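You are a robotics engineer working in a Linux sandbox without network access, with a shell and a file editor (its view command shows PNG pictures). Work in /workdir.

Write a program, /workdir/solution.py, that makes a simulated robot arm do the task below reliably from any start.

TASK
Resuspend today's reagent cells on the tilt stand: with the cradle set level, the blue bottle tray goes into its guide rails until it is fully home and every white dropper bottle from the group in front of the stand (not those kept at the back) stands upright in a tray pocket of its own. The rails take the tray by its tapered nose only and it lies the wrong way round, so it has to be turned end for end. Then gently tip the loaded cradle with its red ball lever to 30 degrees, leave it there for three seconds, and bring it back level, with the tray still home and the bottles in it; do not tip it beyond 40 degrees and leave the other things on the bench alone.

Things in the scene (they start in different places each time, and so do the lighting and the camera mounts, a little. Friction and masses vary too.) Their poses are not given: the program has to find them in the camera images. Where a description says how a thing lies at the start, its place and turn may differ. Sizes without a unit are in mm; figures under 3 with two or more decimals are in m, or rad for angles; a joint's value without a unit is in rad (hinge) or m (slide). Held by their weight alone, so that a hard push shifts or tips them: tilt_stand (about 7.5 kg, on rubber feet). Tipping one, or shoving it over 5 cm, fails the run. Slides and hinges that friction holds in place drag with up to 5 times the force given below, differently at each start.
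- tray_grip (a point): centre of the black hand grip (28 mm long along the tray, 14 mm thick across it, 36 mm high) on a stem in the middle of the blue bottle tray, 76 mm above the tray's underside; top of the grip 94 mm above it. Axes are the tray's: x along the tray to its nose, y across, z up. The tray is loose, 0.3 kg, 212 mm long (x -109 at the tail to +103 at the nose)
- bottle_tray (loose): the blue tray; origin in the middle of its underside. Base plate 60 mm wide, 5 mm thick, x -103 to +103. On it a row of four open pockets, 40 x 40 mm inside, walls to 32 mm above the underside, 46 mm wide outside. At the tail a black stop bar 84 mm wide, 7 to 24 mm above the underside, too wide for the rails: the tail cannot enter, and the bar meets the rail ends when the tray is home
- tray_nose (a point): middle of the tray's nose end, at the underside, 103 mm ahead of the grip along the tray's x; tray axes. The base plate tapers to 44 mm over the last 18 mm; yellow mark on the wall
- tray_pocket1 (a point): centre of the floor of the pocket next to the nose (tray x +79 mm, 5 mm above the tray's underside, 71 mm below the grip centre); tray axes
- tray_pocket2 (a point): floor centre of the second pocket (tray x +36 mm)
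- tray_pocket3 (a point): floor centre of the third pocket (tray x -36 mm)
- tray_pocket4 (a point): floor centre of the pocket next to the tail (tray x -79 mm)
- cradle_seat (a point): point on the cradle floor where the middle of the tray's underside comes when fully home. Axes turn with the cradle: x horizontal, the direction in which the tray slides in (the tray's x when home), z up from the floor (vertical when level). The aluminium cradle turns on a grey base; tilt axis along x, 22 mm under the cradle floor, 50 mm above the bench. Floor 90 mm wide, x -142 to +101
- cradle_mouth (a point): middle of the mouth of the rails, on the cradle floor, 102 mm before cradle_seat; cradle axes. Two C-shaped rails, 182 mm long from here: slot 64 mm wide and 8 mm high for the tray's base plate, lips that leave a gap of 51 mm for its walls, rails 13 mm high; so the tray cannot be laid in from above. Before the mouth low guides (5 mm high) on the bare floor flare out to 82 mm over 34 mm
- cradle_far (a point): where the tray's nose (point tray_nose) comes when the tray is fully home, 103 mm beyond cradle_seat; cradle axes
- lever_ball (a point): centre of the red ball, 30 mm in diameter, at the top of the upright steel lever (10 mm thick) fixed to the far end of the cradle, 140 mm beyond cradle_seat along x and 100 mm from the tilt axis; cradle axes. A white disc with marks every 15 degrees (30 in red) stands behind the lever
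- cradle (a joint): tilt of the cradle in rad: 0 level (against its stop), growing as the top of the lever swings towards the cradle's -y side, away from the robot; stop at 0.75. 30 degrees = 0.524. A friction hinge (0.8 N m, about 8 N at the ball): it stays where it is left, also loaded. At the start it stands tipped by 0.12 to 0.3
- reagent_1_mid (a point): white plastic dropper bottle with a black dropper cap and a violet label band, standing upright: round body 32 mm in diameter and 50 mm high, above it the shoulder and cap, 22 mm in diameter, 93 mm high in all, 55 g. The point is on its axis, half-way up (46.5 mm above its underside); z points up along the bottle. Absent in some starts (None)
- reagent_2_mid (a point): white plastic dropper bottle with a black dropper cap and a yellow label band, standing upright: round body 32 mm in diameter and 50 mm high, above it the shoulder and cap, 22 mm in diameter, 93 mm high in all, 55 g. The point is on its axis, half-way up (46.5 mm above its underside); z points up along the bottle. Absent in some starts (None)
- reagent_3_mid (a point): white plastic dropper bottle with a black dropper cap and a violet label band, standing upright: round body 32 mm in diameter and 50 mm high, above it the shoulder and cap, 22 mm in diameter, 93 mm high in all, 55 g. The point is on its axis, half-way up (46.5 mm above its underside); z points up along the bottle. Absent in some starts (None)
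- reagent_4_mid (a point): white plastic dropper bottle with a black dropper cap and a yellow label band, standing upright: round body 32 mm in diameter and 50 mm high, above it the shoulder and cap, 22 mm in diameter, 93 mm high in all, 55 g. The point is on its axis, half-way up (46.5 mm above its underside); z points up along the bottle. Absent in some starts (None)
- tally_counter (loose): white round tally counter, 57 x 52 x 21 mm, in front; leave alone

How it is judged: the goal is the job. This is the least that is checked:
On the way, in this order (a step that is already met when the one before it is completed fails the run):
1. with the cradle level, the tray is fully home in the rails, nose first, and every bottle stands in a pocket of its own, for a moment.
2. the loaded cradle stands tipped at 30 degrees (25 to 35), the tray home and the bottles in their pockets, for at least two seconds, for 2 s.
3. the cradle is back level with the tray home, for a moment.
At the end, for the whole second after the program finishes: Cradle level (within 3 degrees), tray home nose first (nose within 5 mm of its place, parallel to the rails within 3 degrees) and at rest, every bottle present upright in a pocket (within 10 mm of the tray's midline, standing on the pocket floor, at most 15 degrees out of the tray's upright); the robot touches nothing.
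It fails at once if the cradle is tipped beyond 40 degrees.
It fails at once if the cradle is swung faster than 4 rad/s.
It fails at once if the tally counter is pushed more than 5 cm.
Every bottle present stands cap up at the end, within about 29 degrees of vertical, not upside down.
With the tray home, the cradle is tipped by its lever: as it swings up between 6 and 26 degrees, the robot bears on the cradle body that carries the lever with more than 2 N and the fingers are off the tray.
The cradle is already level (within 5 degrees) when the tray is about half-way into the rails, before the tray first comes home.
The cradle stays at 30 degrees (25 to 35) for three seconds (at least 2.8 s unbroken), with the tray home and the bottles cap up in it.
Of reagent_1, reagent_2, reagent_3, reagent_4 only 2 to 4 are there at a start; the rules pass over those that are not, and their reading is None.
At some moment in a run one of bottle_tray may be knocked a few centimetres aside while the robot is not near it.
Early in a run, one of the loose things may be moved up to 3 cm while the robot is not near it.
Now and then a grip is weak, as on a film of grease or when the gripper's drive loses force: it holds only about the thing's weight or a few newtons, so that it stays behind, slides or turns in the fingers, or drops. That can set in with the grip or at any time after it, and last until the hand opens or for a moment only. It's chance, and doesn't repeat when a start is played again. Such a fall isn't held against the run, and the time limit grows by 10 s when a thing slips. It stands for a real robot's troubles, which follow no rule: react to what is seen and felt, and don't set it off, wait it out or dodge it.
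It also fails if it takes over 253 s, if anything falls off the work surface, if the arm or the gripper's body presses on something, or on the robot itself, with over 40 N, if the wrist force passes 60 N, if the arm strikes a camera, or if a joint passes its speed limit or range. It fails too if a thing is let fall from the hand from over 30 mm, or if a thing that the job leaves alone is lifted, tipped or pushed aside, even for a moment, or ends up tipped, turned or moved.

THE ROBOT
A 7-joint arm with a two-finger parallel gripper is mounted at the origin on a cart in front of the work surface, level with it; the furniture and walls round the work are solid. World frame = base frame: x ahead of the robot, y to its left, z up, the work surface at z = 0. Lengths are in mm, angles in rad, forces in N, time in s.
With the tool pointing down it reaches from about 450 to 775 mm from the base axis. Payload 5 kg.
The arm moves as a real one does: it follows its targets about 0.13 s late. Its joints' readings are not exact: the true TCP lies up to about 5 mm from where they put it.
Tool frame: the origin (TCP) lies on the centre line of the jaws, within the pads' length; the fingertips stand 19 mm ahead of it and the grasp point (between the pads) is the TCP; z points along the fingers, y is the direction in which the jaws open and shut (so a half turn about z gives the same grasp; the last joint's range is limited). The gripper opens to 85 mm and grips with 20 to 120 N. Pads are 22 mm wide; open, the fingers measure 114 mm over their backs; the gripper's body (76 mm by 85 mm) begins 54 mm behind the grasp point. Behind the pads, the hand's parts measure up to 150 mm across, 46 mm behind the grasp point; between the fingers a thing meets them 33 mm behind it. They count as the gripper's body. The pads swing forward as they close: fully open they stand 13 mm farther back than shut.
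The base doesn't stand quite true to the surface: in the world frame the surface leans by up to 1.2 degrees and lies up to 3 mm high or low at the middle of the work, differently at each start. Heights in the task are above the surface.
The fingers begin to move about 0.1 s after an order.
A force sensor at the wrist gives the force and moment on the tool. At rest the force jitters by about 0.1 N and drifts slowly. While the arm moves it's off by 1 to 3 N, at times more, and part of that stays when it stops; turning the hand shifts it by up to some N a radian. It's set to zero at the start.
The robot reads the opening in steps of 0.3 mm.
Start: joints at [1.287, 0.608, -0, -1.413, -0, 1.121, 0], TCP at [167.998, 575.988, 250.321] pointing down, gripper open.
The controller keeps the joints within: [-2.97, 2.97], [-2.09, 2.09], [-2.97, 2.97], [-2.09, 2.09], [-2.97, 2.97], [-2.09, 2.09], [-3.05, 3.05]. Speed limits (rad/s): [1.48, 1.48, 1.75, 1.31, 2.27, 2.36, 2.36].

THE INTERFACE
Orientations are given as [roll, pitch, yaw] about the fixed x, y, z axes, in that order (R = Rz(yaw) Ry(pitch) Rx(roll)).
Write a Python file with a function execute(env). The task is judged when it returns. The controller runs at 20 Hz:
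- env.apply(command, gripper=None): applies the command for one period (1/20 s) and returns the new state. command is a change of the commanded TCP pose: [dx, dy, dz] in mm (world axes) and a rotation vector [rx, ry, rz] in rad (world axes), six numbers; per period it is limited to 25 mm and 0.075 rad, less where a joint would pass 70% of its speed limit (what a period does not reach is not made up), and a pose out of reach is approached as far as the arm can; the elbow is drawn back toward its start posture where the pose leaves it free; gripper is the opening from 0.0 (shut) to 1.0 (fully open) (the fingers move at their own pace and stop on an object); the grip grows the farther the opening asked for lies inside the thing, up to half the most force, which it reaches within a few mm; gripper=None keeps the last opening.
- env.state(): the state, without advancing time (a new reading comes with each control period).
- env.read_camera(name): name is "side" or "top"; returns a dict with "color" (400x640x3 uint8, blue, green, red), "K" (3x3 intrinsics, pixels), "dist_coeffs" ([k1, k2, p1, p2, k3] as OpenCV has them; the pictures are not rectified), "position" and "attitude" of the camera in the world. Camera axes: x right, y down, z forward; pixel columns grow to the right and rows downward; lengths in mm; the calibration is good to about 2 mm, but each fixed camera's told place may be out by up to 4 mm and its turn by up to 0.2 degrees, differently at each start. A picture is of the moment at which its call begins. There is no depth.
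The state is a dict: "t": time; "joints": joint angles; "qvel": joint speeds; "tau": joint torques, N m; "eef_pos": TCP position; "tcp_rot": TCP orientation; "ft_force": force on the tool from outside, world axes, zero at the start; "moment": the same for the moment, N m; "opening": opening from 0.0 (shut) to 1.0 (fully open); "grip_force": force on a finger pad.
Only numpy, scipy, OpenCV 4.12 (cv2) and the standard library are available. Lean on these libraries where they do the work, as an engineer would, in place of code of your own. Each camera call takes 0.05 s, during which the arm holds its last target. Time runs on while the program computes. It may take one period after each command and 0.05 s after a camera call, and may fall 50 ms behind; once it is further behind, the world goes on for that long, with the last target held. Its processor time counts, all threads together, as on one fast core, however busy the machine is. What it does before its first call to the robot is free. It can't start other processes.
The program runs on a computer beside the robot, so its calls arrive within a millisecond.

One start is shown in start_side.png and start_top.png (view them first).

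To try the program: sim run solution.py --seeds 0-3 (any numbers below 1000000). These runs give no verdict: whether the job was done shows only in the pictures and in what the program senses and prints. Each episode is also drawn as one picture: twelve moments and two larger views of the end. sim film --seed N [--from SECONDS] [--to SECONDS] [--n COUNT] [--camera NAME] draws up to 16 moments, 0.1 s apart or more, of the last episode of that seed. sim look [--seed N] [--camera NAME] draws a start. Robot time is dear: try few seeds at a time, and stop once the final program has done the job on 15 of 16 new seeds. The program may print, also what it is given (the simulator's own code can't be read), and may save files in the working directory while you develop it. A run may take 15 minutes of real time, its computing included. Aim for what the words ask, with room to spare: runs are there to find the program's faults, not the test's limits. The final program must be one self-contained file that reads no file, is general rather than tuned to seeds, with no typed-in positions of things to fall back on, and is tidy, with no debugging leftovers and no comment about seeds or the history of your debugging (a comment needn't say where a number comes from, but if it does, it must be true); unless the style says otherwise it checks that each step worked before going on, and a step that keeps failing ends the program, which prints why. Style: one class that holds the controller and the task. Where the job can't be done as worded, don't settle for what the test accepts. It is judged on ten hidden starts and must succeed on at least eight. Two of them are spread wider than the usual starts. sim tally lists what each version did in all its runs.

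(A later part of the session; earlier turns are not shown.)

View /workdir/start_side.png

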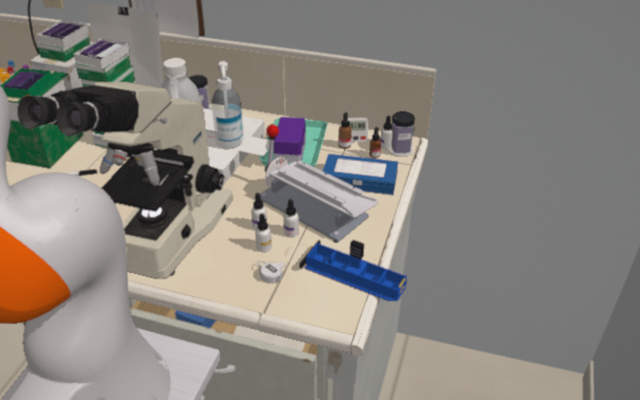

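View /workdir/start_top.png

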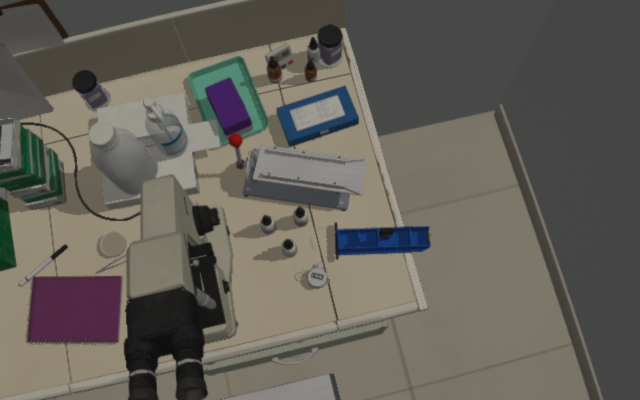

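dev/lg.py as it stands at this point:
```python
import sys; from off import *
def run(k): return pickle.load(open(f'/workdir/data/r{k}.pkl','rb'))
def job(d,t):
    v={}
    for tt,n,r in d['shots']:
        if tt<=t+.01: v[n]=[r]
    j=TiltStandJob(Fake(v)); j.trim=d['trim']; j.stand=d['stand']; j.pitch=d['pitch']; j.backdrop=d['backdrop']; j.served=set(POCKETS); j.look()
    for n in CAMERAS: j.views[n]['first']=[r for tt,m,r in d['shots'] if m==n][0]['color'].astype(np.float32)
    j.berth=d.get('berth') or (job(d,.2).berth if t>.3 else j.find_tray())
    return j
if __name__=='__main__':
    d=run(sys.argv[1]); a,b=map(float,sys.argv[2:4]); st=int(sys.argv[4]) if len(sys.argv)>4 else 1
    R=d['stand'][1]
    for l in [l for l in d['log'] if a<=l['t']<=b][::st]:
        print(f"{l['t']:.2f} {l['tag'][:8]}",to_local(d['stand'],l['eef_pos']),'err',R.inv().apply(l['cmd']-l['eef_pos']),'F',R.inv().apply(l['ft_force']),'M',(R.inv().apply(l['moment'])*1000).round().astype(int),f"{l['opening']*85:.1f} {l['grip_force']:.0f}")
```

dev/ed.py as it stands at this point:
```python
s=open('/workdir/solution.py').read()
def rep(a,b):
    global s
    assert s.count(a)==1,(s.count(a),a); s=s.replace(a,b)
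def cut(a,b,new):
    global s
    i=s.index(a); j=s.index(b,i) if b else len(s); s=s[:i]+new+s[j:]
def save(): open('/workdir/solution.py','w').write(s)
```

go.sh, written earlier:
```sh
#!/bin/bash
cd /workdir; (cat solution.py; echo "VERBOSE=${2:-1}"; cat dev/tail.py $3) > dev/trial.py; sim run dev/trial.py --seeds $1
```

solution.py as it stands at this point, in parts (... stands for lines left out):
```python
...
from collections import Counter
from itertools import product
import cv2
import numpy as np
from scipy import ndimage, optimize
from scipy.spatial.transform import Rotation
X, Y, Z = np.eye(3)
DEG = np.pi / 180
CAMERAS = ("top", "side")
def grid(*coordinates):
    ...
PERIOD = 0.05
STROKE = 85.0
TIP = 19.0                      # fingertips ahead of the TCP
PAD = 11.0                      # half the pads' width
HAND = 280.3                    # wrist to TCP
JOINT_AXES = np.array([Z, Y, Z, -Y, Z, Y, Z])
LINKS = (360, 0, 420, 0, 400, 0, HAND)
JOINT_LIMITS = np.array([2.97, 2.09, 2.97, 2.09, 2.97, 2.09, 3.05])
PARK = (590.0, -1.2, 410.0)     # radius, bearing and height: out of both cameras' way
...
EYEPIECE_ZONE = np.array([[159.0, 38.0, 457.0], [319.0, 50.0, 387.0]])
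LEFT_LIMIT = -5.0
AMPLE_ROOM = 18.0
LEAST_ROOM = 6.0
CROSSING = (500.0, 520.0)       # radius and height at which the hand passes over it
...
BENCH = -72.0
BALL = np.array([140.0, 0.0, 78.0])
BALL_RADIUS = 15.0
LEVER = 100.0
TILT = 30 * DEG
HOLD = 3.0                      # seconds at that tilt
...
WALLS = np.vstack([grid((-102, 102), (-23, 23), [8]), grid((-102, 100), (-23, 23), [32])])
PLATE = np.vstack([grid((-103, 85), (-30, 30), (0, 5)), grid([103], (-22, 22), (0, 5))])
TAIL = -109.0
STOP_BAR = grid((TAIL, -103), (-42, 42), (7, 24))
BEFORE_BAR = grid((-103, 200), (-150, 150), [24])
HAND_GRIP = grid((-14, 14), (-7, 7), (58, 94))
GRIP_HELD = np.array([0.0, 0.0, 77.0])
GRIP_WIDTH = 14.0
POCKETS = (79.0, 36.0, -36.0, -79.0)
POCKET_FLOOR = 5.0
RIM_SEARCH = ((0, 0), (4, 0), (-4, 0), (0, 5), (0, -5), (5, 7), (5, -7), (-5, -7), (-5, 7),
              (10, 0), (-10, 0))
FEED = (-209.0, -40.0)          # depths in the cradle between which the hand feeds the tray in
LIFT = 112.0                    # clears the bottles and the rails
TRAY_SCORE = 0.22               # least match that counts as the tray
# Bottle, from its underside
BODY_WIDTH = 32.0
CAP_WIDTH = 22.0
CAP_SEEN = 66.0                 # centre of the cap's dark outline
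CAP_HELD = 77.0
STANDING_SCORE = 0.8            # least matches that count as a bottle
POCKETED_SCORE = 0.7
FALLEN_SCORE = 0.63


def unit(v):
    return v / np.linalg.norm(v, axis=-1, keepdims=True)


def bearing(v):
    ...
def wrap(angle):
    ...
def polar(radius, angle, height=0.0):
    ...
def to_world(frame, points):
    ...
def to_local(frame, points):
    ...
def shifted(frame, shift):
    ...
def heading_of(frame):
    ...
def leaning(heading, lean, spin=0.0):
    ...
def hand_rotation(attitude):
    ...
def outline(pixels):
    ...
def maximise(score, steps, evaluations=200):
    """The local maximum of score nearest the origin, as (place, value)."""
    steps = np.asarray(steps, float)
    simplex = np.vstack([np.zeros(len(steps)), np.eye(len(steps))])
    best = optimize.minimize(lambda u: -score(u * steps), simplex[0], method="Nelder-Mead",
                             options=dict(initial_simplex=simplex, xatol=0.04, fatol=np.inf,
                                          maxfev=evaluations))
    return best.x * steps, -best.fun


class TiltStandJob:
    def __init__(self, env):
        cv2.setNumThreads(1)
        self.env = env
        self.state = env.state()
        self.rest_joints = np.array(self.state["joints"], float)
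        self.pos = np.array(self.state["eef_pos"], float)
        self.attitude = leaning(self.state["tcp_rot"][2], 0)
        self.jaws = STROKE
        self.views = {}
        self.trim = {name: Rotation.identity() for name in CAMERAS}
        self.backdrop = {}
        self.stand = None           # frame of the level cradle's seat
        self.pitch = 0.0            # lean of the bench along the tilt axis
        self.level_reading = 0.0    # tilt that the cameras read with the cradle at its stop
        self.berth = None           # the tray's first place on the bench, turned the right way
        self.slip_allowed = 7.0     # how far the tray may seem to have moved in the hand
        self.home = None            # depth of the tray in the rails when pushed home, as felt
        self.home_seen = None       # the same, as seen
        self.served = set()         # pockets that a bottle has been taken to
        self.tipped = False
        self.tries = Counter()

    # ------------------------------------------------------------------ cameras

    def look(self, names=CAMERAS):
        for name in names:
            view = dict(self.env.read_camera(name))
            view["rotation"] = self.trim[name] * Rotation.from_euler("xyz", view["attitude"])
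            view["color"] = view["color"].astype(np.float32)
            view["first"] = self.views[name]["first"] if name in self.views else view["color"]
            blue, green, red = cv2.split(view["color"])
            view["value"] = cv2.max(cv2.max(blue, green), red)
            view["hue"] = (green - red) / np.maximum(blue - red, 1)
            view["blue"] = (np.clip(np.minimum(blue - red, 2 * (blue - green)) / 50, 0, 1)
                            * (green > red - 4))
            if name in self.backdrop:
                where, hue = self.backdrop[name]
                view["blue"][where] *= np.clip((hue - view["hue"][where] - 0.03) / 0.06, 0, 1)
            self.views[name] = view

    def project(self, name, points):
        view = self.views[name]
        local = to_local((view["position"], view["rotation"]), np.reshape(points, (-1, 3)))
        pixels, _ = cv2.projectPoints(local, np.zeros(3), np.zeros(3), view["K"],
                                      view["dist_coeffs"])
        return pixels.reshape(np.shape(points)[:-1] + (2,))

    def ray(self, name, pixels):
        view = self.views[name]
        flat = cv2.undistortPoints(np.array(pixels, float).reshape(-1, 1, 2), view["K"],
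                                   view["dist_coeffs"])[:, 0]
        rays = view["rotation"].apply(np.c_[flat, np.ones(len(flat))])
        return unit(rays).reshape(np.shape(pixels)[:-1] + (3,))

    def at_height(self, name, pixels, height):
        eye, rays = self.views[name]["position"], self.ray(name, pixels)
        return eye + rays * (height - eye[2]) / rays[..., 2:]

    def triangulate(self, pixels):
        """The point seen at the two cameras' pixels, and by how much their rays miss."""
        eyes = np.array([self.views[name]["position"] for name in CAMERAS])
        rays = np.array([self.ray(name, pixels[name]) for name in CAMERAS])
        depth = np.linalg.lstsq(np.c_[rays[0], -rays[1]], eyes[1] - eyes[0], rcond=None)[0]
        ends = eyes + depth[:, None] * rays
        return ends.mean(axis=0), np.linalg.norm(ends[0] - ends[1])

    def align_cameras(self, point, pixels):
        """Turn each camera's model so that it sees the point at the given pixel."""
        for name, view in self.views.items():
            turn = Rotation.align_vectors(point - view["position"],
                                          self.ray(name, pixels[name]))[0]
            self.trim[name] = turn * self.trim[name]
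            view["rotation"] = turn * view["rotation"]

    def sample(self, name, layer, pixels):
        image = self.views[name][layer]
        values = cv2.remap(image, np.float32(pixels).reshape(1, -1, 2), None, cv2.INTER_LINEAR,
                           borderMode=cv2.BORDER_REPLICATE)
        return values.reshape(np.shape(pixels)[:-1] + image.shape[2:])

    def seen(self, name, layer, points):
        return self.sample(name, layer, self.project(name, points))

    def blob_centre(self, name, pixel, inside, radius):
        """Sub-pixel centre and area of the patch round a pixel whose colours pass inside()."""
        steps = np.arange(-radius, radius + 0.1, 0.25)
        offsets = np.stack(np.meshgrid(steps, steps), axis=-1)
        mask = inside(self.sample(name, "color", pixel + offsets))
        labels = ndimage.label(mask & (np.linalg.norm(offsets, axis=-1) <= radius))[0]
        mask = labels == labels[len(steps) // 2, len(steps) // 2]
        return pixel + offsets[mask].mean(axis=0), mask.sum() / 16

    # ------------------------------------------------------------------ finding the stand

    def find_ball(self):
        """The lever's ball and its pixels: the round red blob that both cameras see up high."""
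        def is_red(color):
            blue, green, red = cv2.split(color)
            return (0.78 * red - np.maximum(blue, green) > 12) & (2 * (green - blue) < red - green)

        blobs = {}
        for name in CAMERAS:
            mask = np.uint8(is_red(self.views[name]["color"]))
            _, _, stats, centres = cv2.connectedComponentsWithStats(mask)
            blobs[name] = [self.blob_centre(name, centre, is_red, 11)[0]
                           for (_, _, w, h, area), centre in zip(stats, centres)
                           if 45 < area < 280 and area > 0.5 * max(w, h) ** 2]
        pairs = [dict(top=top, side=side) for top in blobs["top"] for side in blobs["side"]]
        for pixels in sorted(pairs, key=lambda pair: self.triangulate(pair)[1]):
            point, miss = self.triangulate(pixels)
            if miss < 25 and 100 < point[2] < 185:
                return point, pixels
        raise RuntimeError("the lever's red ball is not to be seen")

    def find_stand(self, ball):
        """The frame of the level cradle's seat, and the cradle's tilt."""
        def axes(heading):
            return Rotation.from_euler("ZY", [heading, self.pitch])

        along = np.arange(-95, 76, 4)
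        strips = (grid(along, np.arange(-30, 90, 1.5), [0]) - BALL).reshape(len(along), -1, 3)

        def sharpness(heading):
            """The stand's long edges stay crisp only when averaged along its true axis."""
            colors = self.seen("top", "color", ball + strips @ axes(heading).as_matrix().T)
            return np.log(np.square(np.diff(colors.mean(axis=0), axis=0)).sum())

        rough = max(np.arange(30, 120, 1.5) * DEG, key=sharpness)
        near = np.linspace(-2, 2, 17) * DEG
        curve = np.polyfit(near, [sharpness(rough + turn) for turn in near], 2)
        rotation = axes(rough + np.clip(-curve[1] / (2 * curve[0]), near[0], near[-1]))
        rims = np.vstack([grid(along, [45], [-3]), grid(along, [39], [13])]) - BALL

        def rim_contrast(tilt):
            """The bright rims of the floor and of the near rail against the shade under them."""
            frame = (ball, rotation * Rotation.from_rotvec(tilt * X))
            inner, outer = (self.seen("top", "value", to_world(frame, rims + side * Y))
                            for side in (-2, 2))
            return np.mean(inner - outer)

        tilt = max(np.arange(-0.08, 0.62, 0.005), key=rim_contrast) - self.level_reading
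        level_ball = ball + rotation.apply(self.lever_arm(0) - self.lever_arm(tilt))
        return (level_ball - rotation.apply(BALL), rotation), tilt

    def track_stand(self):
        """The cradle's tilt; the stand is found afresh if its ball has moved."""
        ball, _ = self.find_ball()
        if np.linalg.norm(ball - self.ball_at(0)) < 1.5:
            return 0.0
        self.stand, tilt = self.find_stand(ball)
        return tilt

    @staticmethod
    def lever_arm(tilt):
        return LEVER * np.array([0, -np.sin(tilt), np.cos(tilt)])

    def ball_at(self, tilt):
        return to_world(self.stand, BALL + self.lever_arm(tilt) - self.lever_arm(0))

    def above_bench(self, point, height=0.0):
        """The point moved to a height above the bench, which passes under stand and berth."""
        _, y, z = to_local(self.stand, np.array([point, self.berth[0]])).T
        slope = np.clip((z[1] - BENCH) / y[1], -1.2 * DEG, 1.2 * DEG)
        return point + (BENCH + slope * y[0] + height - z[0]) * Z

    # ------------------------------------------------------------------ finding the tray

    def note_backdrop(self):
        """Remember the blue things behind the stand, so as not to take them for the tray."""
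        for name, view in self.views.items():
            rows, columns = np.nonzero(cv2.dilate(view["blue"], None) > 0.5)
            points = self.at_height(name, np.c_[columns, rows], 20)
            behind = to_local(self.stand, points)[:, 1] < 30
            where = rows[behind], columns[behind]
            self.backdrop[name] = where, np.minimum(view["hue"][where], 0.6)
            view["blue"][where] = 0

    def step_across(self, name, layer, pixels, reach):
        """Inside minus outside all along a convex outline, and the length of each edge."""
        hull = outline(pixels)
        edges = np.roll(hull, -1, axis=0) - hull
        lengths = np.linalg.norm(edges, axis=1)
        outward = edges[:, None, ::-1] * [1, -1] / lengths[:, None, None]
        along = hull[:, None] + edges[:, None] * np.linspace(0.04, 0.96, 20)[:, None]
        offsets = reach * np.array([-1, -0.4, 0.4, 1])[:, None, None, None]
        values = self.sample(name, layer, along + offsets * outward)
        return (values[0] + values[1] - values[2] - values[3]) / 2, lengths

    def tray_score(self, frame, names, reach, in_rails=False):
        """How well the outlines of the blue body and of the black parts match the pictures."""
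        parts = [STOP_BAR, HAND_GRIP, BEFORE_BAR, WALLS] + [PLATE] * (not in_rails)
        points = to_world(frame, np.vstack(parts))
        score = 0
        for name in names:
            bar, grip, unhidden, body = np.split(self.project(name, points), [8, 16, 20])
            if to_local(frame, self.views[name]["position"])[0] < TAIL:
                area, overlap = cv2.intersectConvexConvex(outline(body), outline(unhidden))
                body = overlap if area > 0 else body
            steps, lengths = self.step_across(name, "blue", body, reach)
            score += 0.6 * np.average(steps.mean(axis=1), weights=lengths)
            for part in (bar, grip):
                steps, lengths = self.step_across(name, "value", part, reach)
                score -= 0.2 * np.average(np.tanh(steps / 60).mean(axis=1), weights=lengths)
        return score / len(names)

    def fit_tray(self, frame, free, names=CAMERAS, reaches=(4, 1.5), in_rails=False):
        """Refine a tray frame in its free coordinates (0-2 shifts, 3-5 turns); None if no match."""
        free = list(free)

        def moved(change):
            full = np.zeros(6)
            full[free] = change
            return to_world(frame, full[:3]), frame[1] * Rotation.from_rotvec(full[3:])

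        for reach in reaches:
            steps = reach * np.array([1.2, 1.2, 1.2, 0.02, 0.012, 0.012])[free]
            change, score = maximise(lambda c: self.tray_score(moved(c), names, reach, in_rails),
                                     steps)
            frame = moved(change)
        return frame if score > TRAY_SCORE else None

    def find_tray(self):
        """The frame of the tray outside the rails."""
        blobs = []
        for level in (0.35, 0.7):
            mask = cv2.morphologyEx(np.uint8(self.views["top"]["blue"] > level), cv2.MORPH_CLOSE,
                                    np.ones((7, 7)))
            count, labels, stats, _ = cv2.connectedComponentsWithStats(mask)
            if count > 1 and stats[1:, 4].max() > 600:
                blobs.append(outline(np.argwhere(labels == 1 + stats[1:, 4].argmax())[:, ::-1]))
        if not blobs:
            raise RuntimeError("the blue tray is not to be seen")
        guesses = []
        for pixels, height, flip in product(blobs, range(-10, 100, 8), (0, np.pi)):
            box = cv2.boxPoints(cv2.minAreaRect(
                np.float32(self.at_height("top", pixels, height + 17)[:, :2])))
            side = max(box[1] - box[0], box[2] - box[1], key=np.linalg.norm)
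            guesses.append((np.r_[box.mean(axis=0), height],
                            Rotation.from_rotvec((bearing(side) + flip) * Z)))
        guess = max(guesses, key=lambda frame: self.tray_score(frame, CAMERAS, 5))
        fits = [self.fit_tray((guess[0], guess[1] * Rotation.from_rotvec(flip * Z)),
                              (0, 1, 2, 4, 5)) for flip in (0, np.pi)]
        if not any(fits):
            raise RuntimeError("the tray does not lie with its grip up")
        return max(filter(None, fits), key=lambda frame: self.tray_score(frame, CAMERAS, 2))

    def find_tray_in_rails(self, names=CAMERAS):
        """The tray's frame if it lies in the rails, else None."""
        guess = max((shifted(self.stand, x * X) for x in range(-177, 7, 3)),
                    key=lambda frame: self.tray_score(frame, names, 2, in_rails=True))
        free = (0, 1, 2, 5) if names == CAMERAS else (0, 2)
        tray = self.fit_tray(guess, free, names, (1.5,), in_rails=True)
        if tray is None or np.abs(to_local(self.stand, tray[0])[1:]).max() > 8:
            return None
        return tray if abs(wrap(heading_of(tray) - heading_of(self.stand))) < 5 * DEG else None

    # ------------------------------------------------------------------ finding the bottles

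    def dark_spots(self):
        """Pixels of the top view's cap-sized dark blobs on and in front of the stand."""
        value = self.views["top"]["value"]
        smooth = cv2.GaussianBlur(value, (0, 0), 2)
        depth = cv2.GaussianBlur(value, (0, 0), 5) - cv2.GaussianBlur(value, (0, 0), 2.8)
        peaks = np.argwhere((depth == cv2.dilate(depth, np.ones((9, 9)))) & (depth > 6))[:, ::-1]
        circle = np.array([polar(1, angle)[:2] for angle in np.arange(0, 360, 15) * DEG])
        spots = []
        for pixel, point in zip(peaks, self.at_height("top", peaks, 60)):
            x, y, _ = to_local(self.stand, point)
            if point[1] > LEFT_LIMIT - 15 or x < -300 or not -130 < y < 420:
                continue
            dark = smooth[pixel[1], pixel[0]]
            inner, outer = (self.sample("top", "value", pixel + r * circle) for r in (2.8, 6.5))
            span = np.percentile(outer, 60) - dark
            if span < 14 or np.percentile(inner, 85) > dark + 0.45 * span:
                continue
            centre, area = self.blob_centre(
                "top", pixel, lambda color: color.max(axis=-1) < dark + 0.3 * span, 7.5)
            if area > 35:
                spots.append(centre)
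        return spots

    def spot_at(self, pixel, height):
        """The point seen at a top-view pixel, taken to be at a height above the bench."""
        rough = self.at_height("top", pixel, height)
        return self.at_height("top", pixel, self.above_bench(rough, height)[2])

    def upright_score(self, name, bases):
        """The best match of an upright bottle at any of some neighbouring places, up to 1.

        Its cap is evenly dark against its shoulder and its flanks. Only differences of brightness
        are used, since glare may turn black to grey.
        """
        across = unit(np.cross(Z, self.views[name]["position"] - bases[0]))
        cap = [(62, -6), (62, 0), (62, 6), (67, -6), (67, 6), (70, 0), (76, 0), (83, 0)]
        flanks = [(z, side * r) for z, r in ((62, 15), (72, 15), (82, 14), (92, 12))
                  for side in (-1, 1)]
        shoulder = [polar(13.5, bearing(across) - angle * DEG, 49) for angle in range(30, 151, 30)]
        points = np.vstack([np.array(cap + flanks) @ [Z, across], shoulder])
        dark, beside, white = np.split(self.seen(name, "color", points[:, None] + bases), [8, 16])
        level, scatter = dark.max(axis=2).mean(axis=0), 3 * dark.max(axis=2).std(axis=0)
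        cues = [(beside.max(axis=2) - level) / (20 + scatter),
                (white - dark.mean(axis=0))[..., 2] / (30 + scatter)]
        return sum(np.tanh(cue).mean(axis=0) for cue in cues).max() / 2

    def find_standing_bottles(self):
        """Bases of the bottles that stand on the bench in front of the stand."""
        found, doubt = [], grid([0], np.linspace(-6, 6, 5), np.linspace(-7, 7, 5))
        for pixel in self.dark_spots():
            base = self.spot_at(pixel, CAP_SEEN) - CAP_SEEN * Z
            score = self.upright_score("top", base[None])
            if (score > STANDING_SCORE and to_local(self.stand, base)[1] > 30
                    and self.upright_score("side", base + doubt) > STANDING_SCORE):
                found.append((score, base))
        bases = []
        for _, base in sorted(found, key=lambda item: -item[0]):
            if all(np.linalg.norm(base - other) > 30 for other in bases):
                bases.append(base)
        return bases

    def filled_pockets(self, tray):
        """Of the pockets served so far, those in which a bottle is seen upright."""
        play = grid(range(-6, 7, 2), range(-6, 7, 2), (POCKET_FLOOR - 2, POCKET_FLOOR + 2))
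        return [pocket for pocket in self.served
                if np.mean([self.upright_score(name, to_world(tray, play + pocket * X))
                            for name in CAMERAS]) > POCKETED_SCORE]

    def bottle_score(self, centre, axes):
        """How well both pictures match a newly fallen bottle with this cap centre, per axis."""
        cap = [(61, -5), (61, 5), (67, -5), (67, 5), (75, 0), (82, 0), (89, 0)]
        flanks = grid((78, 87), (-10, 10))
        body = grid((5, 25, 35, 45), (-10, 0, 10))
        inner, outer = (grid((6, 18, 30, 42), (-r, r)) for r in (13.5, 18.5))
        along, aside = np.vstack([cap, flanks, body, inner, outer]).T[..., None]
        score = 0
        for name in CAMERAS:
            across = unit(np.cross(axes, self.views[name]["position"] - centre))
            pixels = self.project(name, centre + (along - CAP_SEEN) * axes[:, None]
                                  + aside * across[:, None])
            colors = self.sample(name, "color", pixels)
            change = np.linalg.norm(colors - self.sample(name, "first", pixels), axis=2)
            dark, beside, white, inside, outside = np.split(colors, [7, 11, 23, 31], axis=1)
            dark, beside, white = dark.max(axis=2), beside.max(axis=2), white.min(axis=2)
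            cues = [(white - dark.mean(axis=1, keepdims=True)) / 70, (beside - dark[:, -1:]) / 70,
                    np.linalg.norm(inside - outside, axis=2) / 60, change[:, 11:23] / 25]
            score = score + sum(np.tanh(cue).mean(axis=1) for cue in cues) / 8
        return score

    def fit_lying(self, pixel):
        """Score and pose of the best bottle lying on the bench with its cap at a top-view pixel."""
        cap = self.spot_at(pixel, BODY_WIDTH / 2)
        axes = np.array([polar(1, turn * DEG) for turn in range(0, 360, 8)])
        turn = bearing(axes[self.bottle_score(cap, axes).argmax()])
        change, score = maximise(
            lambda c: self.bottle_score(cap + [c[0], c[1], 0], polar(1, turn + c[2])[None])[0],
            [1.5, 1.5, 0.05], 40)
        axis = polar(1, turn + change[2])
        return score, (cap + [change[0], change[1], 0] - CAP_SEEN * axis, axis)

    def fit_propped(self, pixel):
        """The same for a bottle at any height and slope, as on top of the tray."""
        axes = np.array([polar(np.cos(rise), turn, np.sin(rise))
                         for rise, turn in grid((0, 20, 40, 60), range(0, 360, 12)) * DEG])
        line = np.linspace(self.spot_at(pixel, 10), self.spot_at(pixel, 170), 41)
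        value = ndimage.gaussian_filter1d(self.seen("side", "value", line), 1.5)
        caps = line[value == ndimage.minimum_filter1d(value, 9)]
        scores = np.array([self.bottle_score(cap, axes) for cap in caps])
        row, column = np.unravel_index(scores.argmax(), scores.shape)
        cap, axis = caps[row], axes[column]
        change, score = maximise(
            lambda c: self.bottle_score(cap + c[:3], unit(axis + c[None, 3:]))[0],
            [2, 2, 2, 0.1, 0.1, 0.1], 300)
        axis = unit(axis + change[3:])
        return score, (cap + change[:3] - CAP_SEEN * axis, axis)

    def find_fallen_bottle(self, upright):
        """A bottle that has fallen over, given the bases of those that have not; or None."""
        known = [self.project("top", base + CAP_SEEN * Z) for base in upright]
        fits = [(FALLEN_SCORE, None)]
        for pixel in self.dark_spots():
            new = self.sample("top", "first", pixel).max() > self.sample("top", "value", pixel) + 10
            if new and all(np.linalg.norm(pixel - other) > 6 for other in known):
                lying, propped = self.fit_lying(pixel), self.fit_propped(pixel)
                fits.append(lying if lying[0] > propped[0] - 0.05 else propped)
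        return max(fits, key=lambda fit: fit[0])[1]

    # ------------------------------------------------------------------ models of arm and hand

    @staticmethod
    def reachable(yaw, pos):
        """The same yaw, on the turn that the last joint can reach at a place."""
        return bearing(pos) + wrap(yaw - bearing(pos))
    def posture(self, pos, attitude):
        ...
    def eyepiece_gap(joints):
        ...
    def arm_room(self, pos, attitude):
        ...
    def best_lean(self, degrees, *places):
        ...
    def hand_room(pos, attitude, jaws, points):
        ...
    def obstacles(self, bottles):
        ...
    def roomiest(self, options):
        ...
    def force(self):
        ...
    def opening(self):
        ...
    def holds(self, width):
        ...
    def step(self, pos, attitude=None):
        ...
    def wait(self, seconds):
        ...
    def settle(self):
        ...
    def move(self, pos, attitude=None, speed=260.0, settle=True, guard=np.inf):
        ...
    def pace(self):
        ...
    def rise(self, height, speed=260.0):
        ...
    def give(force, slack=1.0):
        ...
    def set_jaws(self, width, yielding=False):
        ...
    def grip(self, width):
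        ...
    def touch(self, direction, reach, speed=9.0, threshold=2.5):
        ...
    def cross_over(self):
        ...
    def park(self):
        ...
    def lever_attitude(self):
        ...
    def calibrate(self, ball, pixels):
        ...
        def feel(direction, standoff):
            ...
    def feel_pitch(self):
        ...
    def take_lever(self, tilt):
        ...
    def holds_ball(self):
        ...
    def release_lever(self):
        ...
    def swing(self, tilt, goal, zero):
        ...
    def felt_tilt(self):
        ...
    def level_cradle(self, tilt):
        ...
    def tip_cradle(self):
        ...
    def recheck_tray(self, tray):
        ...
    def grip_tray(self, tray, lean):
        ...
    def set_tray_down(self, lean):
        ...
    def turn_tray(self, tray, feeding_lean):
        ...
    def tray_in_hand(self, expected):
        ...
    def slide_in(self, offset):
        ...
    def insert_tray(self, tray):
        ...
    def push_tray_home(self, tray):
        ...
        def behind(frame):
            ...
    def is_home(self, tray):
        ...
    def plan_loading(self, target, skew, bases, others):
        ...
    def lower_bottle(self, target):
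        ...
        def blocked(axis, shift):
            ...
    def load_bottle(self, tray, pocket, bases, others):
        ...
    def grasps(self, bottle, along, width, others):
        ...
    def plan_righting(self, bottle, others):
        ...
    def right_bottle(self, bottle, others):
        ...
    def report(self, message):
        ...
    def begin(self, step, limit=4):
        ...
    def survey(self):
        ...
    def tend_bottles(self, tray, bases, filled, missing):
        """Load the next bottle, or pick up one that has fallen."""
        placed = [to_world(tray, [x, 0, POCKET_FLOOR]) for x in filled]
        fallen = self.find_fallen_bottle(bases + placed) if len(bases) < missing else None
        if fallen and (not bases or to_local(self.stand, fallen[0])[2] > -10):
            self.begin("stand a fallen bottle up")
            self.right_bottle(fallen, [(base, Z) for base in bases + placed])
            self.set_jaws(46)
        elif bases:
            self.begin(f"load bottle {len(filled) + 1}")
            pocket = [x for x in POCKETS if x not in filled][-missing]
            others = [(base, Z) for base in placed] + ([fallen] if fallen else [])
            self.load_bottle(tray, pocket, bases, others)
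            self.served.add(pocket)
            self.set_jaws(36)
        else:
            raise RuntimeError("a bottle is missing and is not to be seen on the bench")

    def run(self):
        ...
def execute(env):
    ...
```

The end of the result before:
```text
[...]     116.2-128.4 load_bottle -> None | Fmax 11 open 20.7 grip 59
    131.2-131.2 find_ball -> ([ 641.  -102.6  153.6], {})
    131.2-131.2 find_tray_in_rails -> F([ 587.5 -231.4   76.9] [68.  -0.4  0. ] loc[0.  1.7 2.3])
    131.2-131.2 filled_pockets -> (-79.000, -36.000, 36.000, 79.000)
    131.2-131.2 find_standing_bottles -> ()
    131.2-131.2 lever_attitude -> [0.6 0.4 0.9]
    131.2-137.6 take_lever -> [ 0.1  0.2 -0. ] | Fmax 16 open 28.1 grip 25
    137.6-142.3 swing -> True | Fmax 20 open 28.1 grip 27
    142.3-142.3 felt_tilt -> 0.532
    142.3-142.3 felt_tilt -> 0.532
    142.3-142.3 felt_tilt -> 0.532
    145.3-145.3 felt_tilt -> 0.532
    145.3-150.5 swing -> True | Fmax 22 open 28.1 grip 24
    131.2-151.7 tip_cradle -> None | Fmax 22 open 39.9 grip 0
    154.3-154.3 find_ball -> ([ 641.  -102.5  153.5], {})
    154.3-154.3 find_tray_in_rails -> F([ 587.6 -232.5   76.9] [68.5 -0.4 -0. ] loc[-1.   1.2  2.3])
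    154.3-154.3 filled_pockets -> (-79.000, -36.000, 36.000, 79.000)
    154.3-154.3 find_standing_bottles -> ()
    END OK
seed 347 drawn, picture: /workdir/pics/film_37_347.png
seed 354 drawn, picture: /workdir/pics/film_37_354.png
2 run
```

```bash
cd /workdir/dev && cat > fb.py <<'E'
from lg import *
def best(j):
    tr=j.find_tray_in_rails(); up=j.find_standing_bottles()+[to_world(tr,[x,0,5]) for x in j.filled_pockets(tr)]
    S.FALLEN_SCORE=0; t0=time.time(); b=j.find_fallen_bottle(up)
    if b is None: return 'none'
    c=b[0]+CAP_SEEN*b[1]; return f"{j.bottle_score(c,b[1][None])[0]:.2f} z{to_local(j.stand,c)[2]:.0f} v{j.seen('top','value',c):.0f}/{j.seen('top','first',c).max():.0f} {time.time()-t0:.1f}s"
for k,ts in ((3329,(83,124,139,162,181)),(4759,(83,115,131)),(21214,(99,)),(10,(84,)),(1,(79,89,109))):
    d=run(k); print('T',k,*[best(job(d,t+.7)) for t in ts],sep=' | ')
for k in (93859,31997,86864,90311,36806,93987,86745):
    d=run(k); print('F',k,*[best(job(d,t+.1)) for t,n,r in d['shots'] if n=='top' and t>75],sep=' | ')
E
python3 fb.py; python3 - <<'E'
from ed import *
rep('''            cues = [(white - dark.mean(axis=1, keepdims=True)) / 70, (beside - dark[:, -1:]) / 70,
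''','''            level = dark.mean(axis=1, keepdims=True)
            span = 30 + 4 * dark.std(axis=1, keepdims=True)
            cues = [(white - level) / span, (beside - level) / span,
''')
rep('''            new = self.sample("top", "first", pixel).max() > self.sample("top", "value", pixel) + 10
            if new and all(''','''            before, now, blue = (self.sample("top", layer, pixel).max()
                                 for layer in ("first", "value", "blue"))
            new = now < before - 15 and blue < 0.3
            if new and all(''')
save()
E
python3 fb.py
```

```text
T | 3329 | 0.77 z-56 v24/153 1.3s | 0.80 z-56 v22/150 1.0s | 0.79 z-56 v23/152 1.0s | 0.84 z-56 v19/134 1.1s | 0.85 z-56 v22/128 1.2s
T | 4759 | 0.78 z-56 v25/25 1.5s | 0.76 z-56 v25/42 1.3s | 0.78 z-56 v26/37 0.9s
T | 21214 | 0.76 z-24 v44/73 0.6s
T | 10 | 0.73 z51 v48/155 0.7s
T | 1 | 0.82 z73 v20/91 0.7s | 0.84 z64 v27/174 0.9s | 0.84 z61 v25/174 0.7s
F | 93859 | 0.64 z100 v32/139 1.0s | 0.73 z95 v54/146 1.4s | 0.77 z101 v58/145 0.9s | 0.73 z95 v54/146 0.7s | 0.71 z96 v59/148 0.7s
F | 31997 | 0.64 z-21 v57/70 0.6s | 0.62 z-18 v56/72 0.8s | 0.64 z-20 v57/70 1.0s | 0.71 z-26 v86/174 1.0s | 0.67 z-40 v64/176 0.7s
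F | 86864 | 0.61 z100 v52/62 0.1s | 0.62 z99 v51/61 0.2s | 0.64 z-25 v85/138 0.3s | 0.66 z-28 v74/140 0.4s | 0.70 z-22 v104/141 0.4s | 0.61 z98 v50/61 0.4s
F | 90311 | 0.65 z65 v62/79 1.3s | 0.65 z65 v62/78 1.5s | 0.66 z64 v62/90 1.4s | 0.66 z65 v61/84 1.8s | 0.73 z98 v147/169 1.2s
F | 36806 | 0.56 z-46 v62/116 0.7s | 0.59 z-46 v61/116 0.8s | 0.64 z-0 v53/133 0.6s | 0.65 z-43 v61/121 0.5s | 0.61 z96 v28/105 0.3s | 0.61 z103 v62/135 0.5s
F | 93987 | 0.66 z-33 v57/68 0.8s | 0.66 z99 v26/149 1.0s | 0.66 z99 v26/149 0.8s | 0.66 z-33 v57/69 0.9s | 0.71 z95 v52/152 0.4s
F | 86745 | 0.57 z97 v68/137 0.7s | 0.65 z95 v68/137 0.9s | 0.68 z98 v99/139 0.7s
T | 3329 | 0.70 z-56 v25/153 1.2s | 0.71 z96 v25/138 0.9s | 0.71 z92 v29/139 0.8s | 0.88 z-56 v19/132 1.0s | 0.90 z-56 v22/128 0.9s
T | 4759 | 0.65 z95 v25/113 0.9s | 0.69 z95 v27/124 0.7s | 0.82 z-56 v26/37 0.6s
T | 21214 | 0.85 z-21 v45/75 0.4s
T | 10 | 0.82 z50 v48/155 0.6s
T | 1 | 0.88 z73 v23/91 0.5s | 0.88 z62 v26/174 0.6s | 0.90 z62 v24/174 0.6s
F | 93859 | 0.64 z95 v28/130 0.7s | 0.79 z93 v58/146 1.3s | 0.76 z97 v50/145 1.1s | 0.76 z98 v50/145 0.7s | 0.73 z92 v51/149 0.7s
F | 31997 | 0.65 z96 v28/174 0.5s | 0.67 z97 v24/173 0.6s | 0.67 z96 v22/172 0.7s | 0.67 z96 v24/172 0.6s | 0.67 z93 v30/160 0.7s
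F | 86864 | 0.65 z96 v31/138 0.2s | 0.64 z95 v38/139 0.2s | 0.67 z96 v28/138 0.2s | 0.66 z94 v26/137 0.2s | 0.68 z98 v30/139 0.2s | 0.64 z93 v33/118 0.4s
F | 90311 | 0.70 z-61 v51/59 1.6s | 0.70 z-63 v51/69 1.3s | 0.67 z96 v27/169 1.3s | 0.71 z-63 v48/66 2.0s | 0.71 z69 v61/78 1.1s
F | 36806 | 0.58 z-37 v20/87 0.4s | 0.59 z-37 v21/86 0.7s | 0.56 z63 v21/85 0.6s | 0.62 z69 v25/115 0.6s | 0.66 z96 v29/106 0.7s | 0.61 z90 v32/87 0.5s
F | 93987 | 0.67 z95 v20/149 0.9s | 0.71 z99 v26/149 1.3s | 0.72 z100 v25/149 1.2s | 0.72 z100 v26/149 1.1s | 0.68 z95 v26/127 0.7s
F | 86745 | 0.61 z97 v51/136 0.6s | 0.67 z8 v62/127 0.6s | 0.65 z8 v59/127 0.7s
```

```bash
cd /workdir/dev && python3 - <<'E'
from ed import *
cut('    def find_fallen_bottle(','    # ------------------------------------------------------------------ models','''    def find_fallen_bottle(self, tray, upright):
        """A bottle that has fallen over, given the bases of those that have not; or None."""
        def possible(base, axis):
            """Neither inside the stand nor in the air above the tray."""
            middle, cap = to_local(self.stand, base + np.outer((40, CAP_SEEN), axis))
            return cap[2] < 82 and (middle[2] > 5 or (np.abs(middle[:2]) > (130, 55)).any())

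        known = self.project("top", [to_world(tray, GRIP_HELD)]
                             + [base + CAP_SEEN * Z for base in upright])
        fits = [(FALLEN_SCORE, None)]
        for pixel in self.dark_spots():
            patch = pixel + grid(range(-4, 5, 2), range(-4, 5, 2))
            darker = self.sample("top", "first", patch) - self.sample("top", "color", patch)
            if (np.percentile(darker, 80) > 20 and self.sample("top", "blue", pixel) < 0.3
                    and np.linalg.norm(pixel - known, axis=1).min() > 7):
                lying, propped = self.fit_lying(pixel), self.fit_propped(pixel)
                fits += [fit for fit in (lying, (propped[0] - 0.05, propped[1]))
                         if possible(*fit[1])]
        return max(fits, key=lambda fit: fit[0])[1]

''')
rep("self.find_fallen_bottle(bases + placed)","self.find_fallen_bottle(tray, bases + placed)")
rep("caps = line[value == ndimage.minimum_filter1d(value, 9)]","caps = line[value == ndimage.minimum_filter1d(value, 9)]")
rep("self.spot_at(pixel, 170), 41)","self.spot_at(pixel, 154), 37)")
save()
E
sed -i 's/find_fallen_bottle(up)/find_fallen_bottle(tr,up)/' fb.py; python3 fb.py
```

```text
T | 3329 | 0.70 z-56 v25/153 1.6s | 0.69 z-56 v24/153 1.4s | 0.70 z-56 v26/153 1.2s | 0.88 z-56 v19/132 1.3s | 0.90 z-56 v22/128 1.4s
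T | 4759 | 0.73 z-56 v25/46 1.2s | 0.72 z-56 v26/53 1.1s | 0.82 z-56 v26/37 0.6s
T | 21214 | 0.85 z-21 v45/75 0.8s
T | 10 | 0.82 z50 v48/155 0.8s
T | 1 | 0.88 z74 v24/89 0.5s | 0.88 z62 v26/174 1.0s | 0.90 z62 v24/174 1.0s
F | 93859 | 0.56 z23 v86/154 0.9s | 0.56 z-50 v74/74 1.0s | 0.56 z-50 v73/74 0.9s | 0.56 z-50 v74/74 0.7s | 0.56 z-50 v72/75 0.5s
F | 31997 | 0.61 z70 v86/87 0.5s | 0.71 z32 v87/91 0.8s | 0.72 z32 v87/91 0.9s | 0.71 z32 v88/91 0.6s | 0.69 z33 v88/91 0.6s
F | 86864 | 0.57 z-62 v51/62 0.1s | 0.57 z-61 v50/62 0.1s | 0.58 z-61 v49/62 0.2s | 0.56 z-62 v51/62 0.2s | 0.57 z-61 v50/62 0.2s | 0.63 z65 v50/51 0.5s
F | 90311 | 0.65 z66 v62/74 1.3s | 0.67 z66 v62/68 1.4s | 0.66 z66 v62/68 1.7s | 0.65 z66 v62/75 2.8s | 0.71 z69 v61/78 2.0s
F | 36806 | 0.51 z15 v77/74 0.3s | 0.51 z15 v82/74 0.5s | 0.50 z12 v83/80 0.6s | 0.51 z15 v83/74 0.6s | 0.52 z16 v75/73 0.5s | 0.52 z16 v76/73 0.3s
F | 93987 | 0.45 z-55 v71/114 0.6s | 0.44 z-55 v74/116 0.7s | 0.44 z-55 v72/115 0.8s | 0.44 z-55 v71/115 0.8s | 0.53 z-59 v64/64 0.5s
F | 86745 | 0.45 z-71 v99/170 0.6s | 0.61 z33 v69/68 0.7s | 0.60 z34 v69/68 0.9s
```

```bash
cd /workdir/dev && python3 - <<'E'
from ed import *
rep('''            level = dark.mean(axis=1, keepdims=True)
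            span = 30 + 4 * dark.std(axis=1, keepdims=True)
            cues = [(white - level) / span, (beside - level) / span,
''','''            cues = [(white - dark.mean(axis=1, keepdims=True)) / 70, (beside - dark[:, -1:]) / 70,
''')
save()
E
python3 fb.py
```

```text
T | 3329 | 0.77 z-56 v24/153 1.5s | 0.80 z-56 v22/150 1.5s | 0.79 z-56 v23/152 1.0s | 0.84 z-56 v19/134 1.2s | 0.85 z-56 v22/128 1.5s
T | 4759 | 0.78 z-56 v25/25 0.9s | 0.76 z-56 v25/42 0.9s | 0.78 z-56 v26/37 0.6s
T | 21214 | 0.76 z-24 v44/73 0.7s
T | 10 | 0.73 z51 v48/155 0.8s
T | 1 | 0.82 z73 v21/91 0.4s | 0.84 z64 v27/174 0.9s | 0.84 z61 v25/174 0.7s
F | 93859 | 0.59 z-49 v66/82 0.7s | 0.59 z-49 v66/82 0.8s | 0.59 z-49 v66/82 0.8s | 0.59 z-49 v66/82 0.5s | 0.59 z-49 v66/83 0.5s
F | 31997 | 0.60 z72 v86/87 0.5s | 0.67 z34 v89/91 1.0s | 0.67 z33 v89/91 0.8s | 0.68 z33 v89/91 0.6s | 0.65 z33 v90/91 0.8s
F | 86864 | 0.47 z-56 v41/59 0.1s | 0.52 z-59 v47/62 0.1s | 0.51 z-59 v45/62 0.2s | 0.51 z-60 v46/62 0.2s | 0.51 z-60 v43/61 0.2s | 0.61 z66 v50/51 0.4s
F | 90311 | 0.65 z65 v62/94 1.5s | 0.65 z65 v62/78 1.4s | 0.66 z64 v62/90 1.7s | 0.66 z65 v61/84 2.1s | 0.67 z70 v61/76 1.4s
F | 36806 | 0.55 z16 v86/74 0.3s | 0.61 z57 v98/96 0.5s | 0.61 z56 v89/89 0.6s | 0.57 z55 v125/111 0.5s | 0.61 z57 v84/85 0.5s | 0.56 z60 v113/107 0.3s
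F | 93987 | 0.56 z56 v72/127 0.6s | 0.49 z-62 v89/81 0.6s | 0.51 z64 v59/86 0.6s | 0.52 z64 v61/82 0.7s | 0.60 z81 v72/153 0.3s
F | 86745 | 0.44 z54 v135/136 0.5s | 0.58 z12 v65/124 0.5s | 0.54 z37 v69/68 0.5s
```

```bash
cd /workdir && sed -i 's/^FALLEN_SCORE = 0.63/FALLEN_SCORE = 0.69/' solution.py && awk 'length>100{print FNR}' solution.py; sim run solution.py --seeds 400-403
```

```text
seed 400: ran (139.11 s, 1.01 s of it while the program computed)
  peaks (forces smoothed over 0.04 s; joint_speed as a share of its limit): {'wrist_N': 23.26, 'joint_speed': 0.7}
  printed:
     19.9 s: level the cradle, try 1
     34.4 s: put the tray into the rails, try 1
     61.1 s: push the tray home, try 1
     70.4 s: load bottle 1, try 1
     85.6 s: load bottle 2, try 1
     99.7 s: load bottle 3, try 1
    114.6 s: tip the cradle, try 1
    125.6 s: hold at 30.3 degrees
    137.6 s: done: the cradle is level, with the tray home and 3 bottles in it
seed 401: ran (22.55 s)
  peaks (forces smoothed over 0.04 s; joint_speed as a share of its limit): {'wrist_N': 3.21, 'joint_speed': 0.52}
  printed:
     21.2 s: stopped: the lever's ball is not felt where it is seen
seed 402: ran (37.75 s, 0.2 s of it while the program computed)
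  peaks (forces smoothed over 0.04 s; joint_speed as a share of its limit): {'wrist_N': 24.02, 'joint_speed': 0.7}
  printed:
     21.1 s: level the cradle, try 1
     36.5 s: stopped: the arm cannot reach [ 674. -379.  103.]
seed 403: ran (169.41 s, 1.66 s of it while the program computed)
  peaks (forces smoothed over 0.04 s; joint_speed as a share of its limit): {'wrist_N': 23.44, 'joint_speed': 0.7}
  printed:
     21.3 s: level the cradle, try 1
     35.3 s: put the tray into the rails, try 1
     48.4 s: put the tray into the rails, try 2
     62.3 s: put the tray into the rails, try 3
     89.8 s: push the tray home, try 1
     99.5 s: load bottle 1, try 1
    114.3 s: load bottle 2, try 1
    129.4 s: load bottle 3, try 1
    144.6 s: tip the cradle, try 1
    155.7 s: hold at 29.8 degrees
    167.9 s: done: the cradle is level, with the tray home and 3 bottles in it
seed 400 drawn, picture: /workdir/pics/film_41_400.png
seed 401 drawn, picture: /workdir/pics/film_41_401.png
seed 402 drawn, picture: /workdir/pics/film_41_402.png
seed 403 drawn, picture: /workdir/pics/film_41_403.png
4 run
```

View /workdir/pics/film_41_401.png

View /workdir/pics/film_41_402.png

```bash
cd /workdir && cat > dev/hook_stop.py <<'E'
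def HOOK(j):
    def g(*a): j.wait(.05); j.pos=j.pos; j.env.log[0]['joints']=np.zeros(7); raise RuntimeError('enough')
    j.cross_over=g
E
dev/go.sh 401,402 1 dev/hook_stop.py
```

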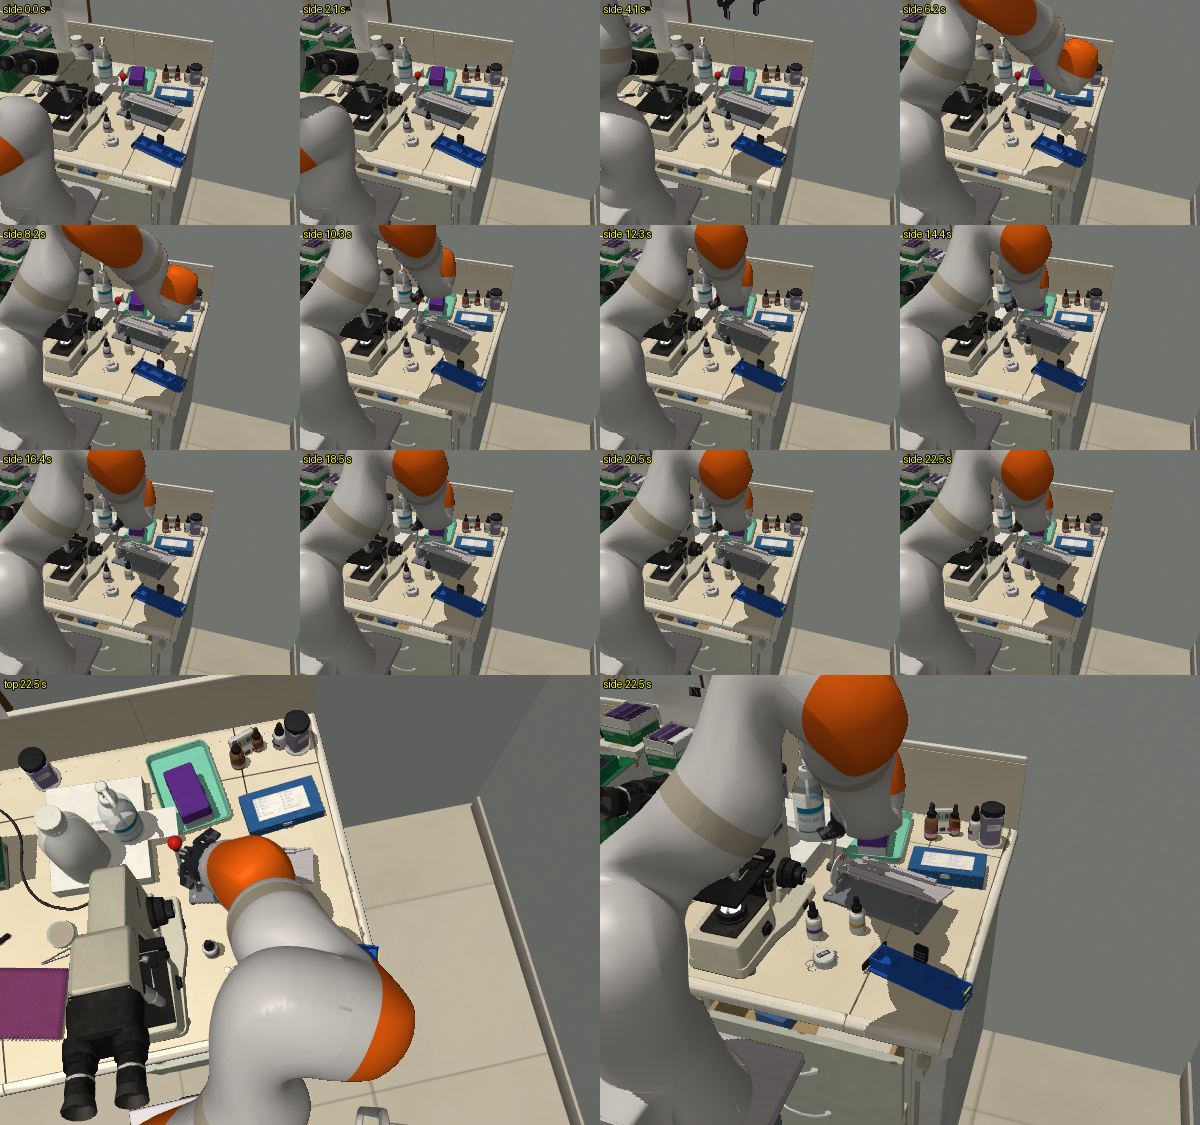

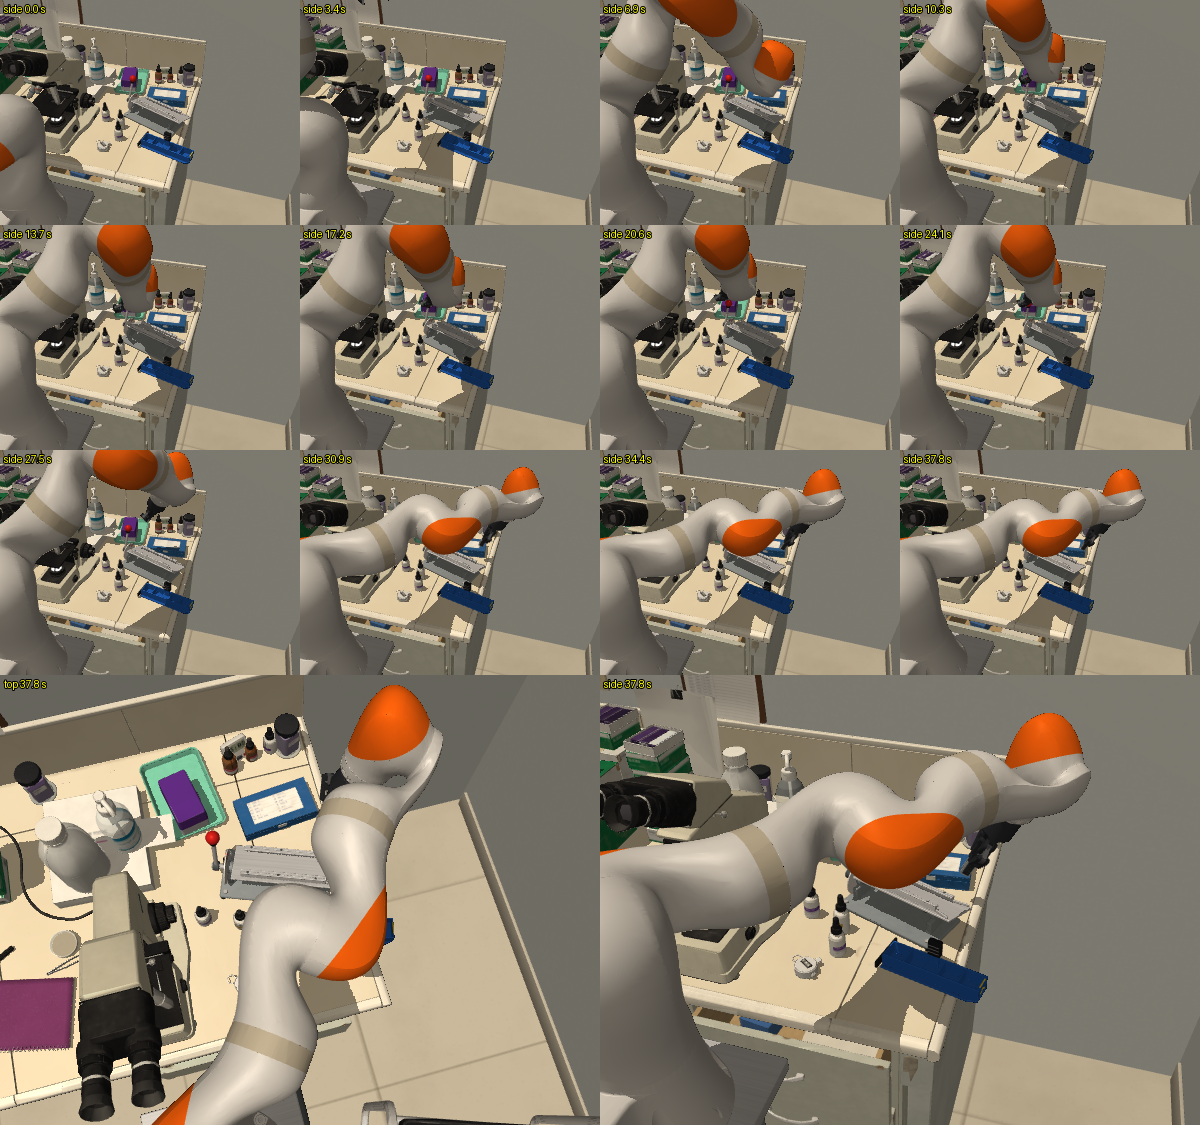

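```text
seed 401: ran (1.5 s, 0.05 s of it while the program computed)
  peaks (forces smoothed over 0.04 s; joint_speed as a share of its limit): {'wrist_N': 0.05, 'joint_speed': 0.0}
  printed:
    id 23223 mingap (np.float64(76.0), 0.2, '') {}
    0.0-0.0 find_ball -> ([635.1 -66.4 144.4], {})
    0.0-0.0 find_stand -> (F([ 576.  -197.3   76. ] [78.2  0.   0. ] loc), 0.285)
    STOPPED enough
seed 402: ran (1.45 s)
  peaks (forces smoothed over 0.04 s; joint_speed as a share of its limit): {'wrist_N': 0.02, 'joint_speed': 0.0}
  printed:
    id 85437 mingap (np.float64(76.0), 0.1, '') {}
    0.0-0.0 find_ball -> ([ 641.9 -138.2  147.2], {})
    0.0-0.0 find_stand -> (F([ 655.6 -276.3   72. ] [96.8  0.   0. ] loc), 0.010)
    STOPPED enough
seed 401 drawn, picture: /workdir/pics/film_43_401.png
seed 402 drawn, picture: /workdir/pics/film_43_402.png
2 run
```

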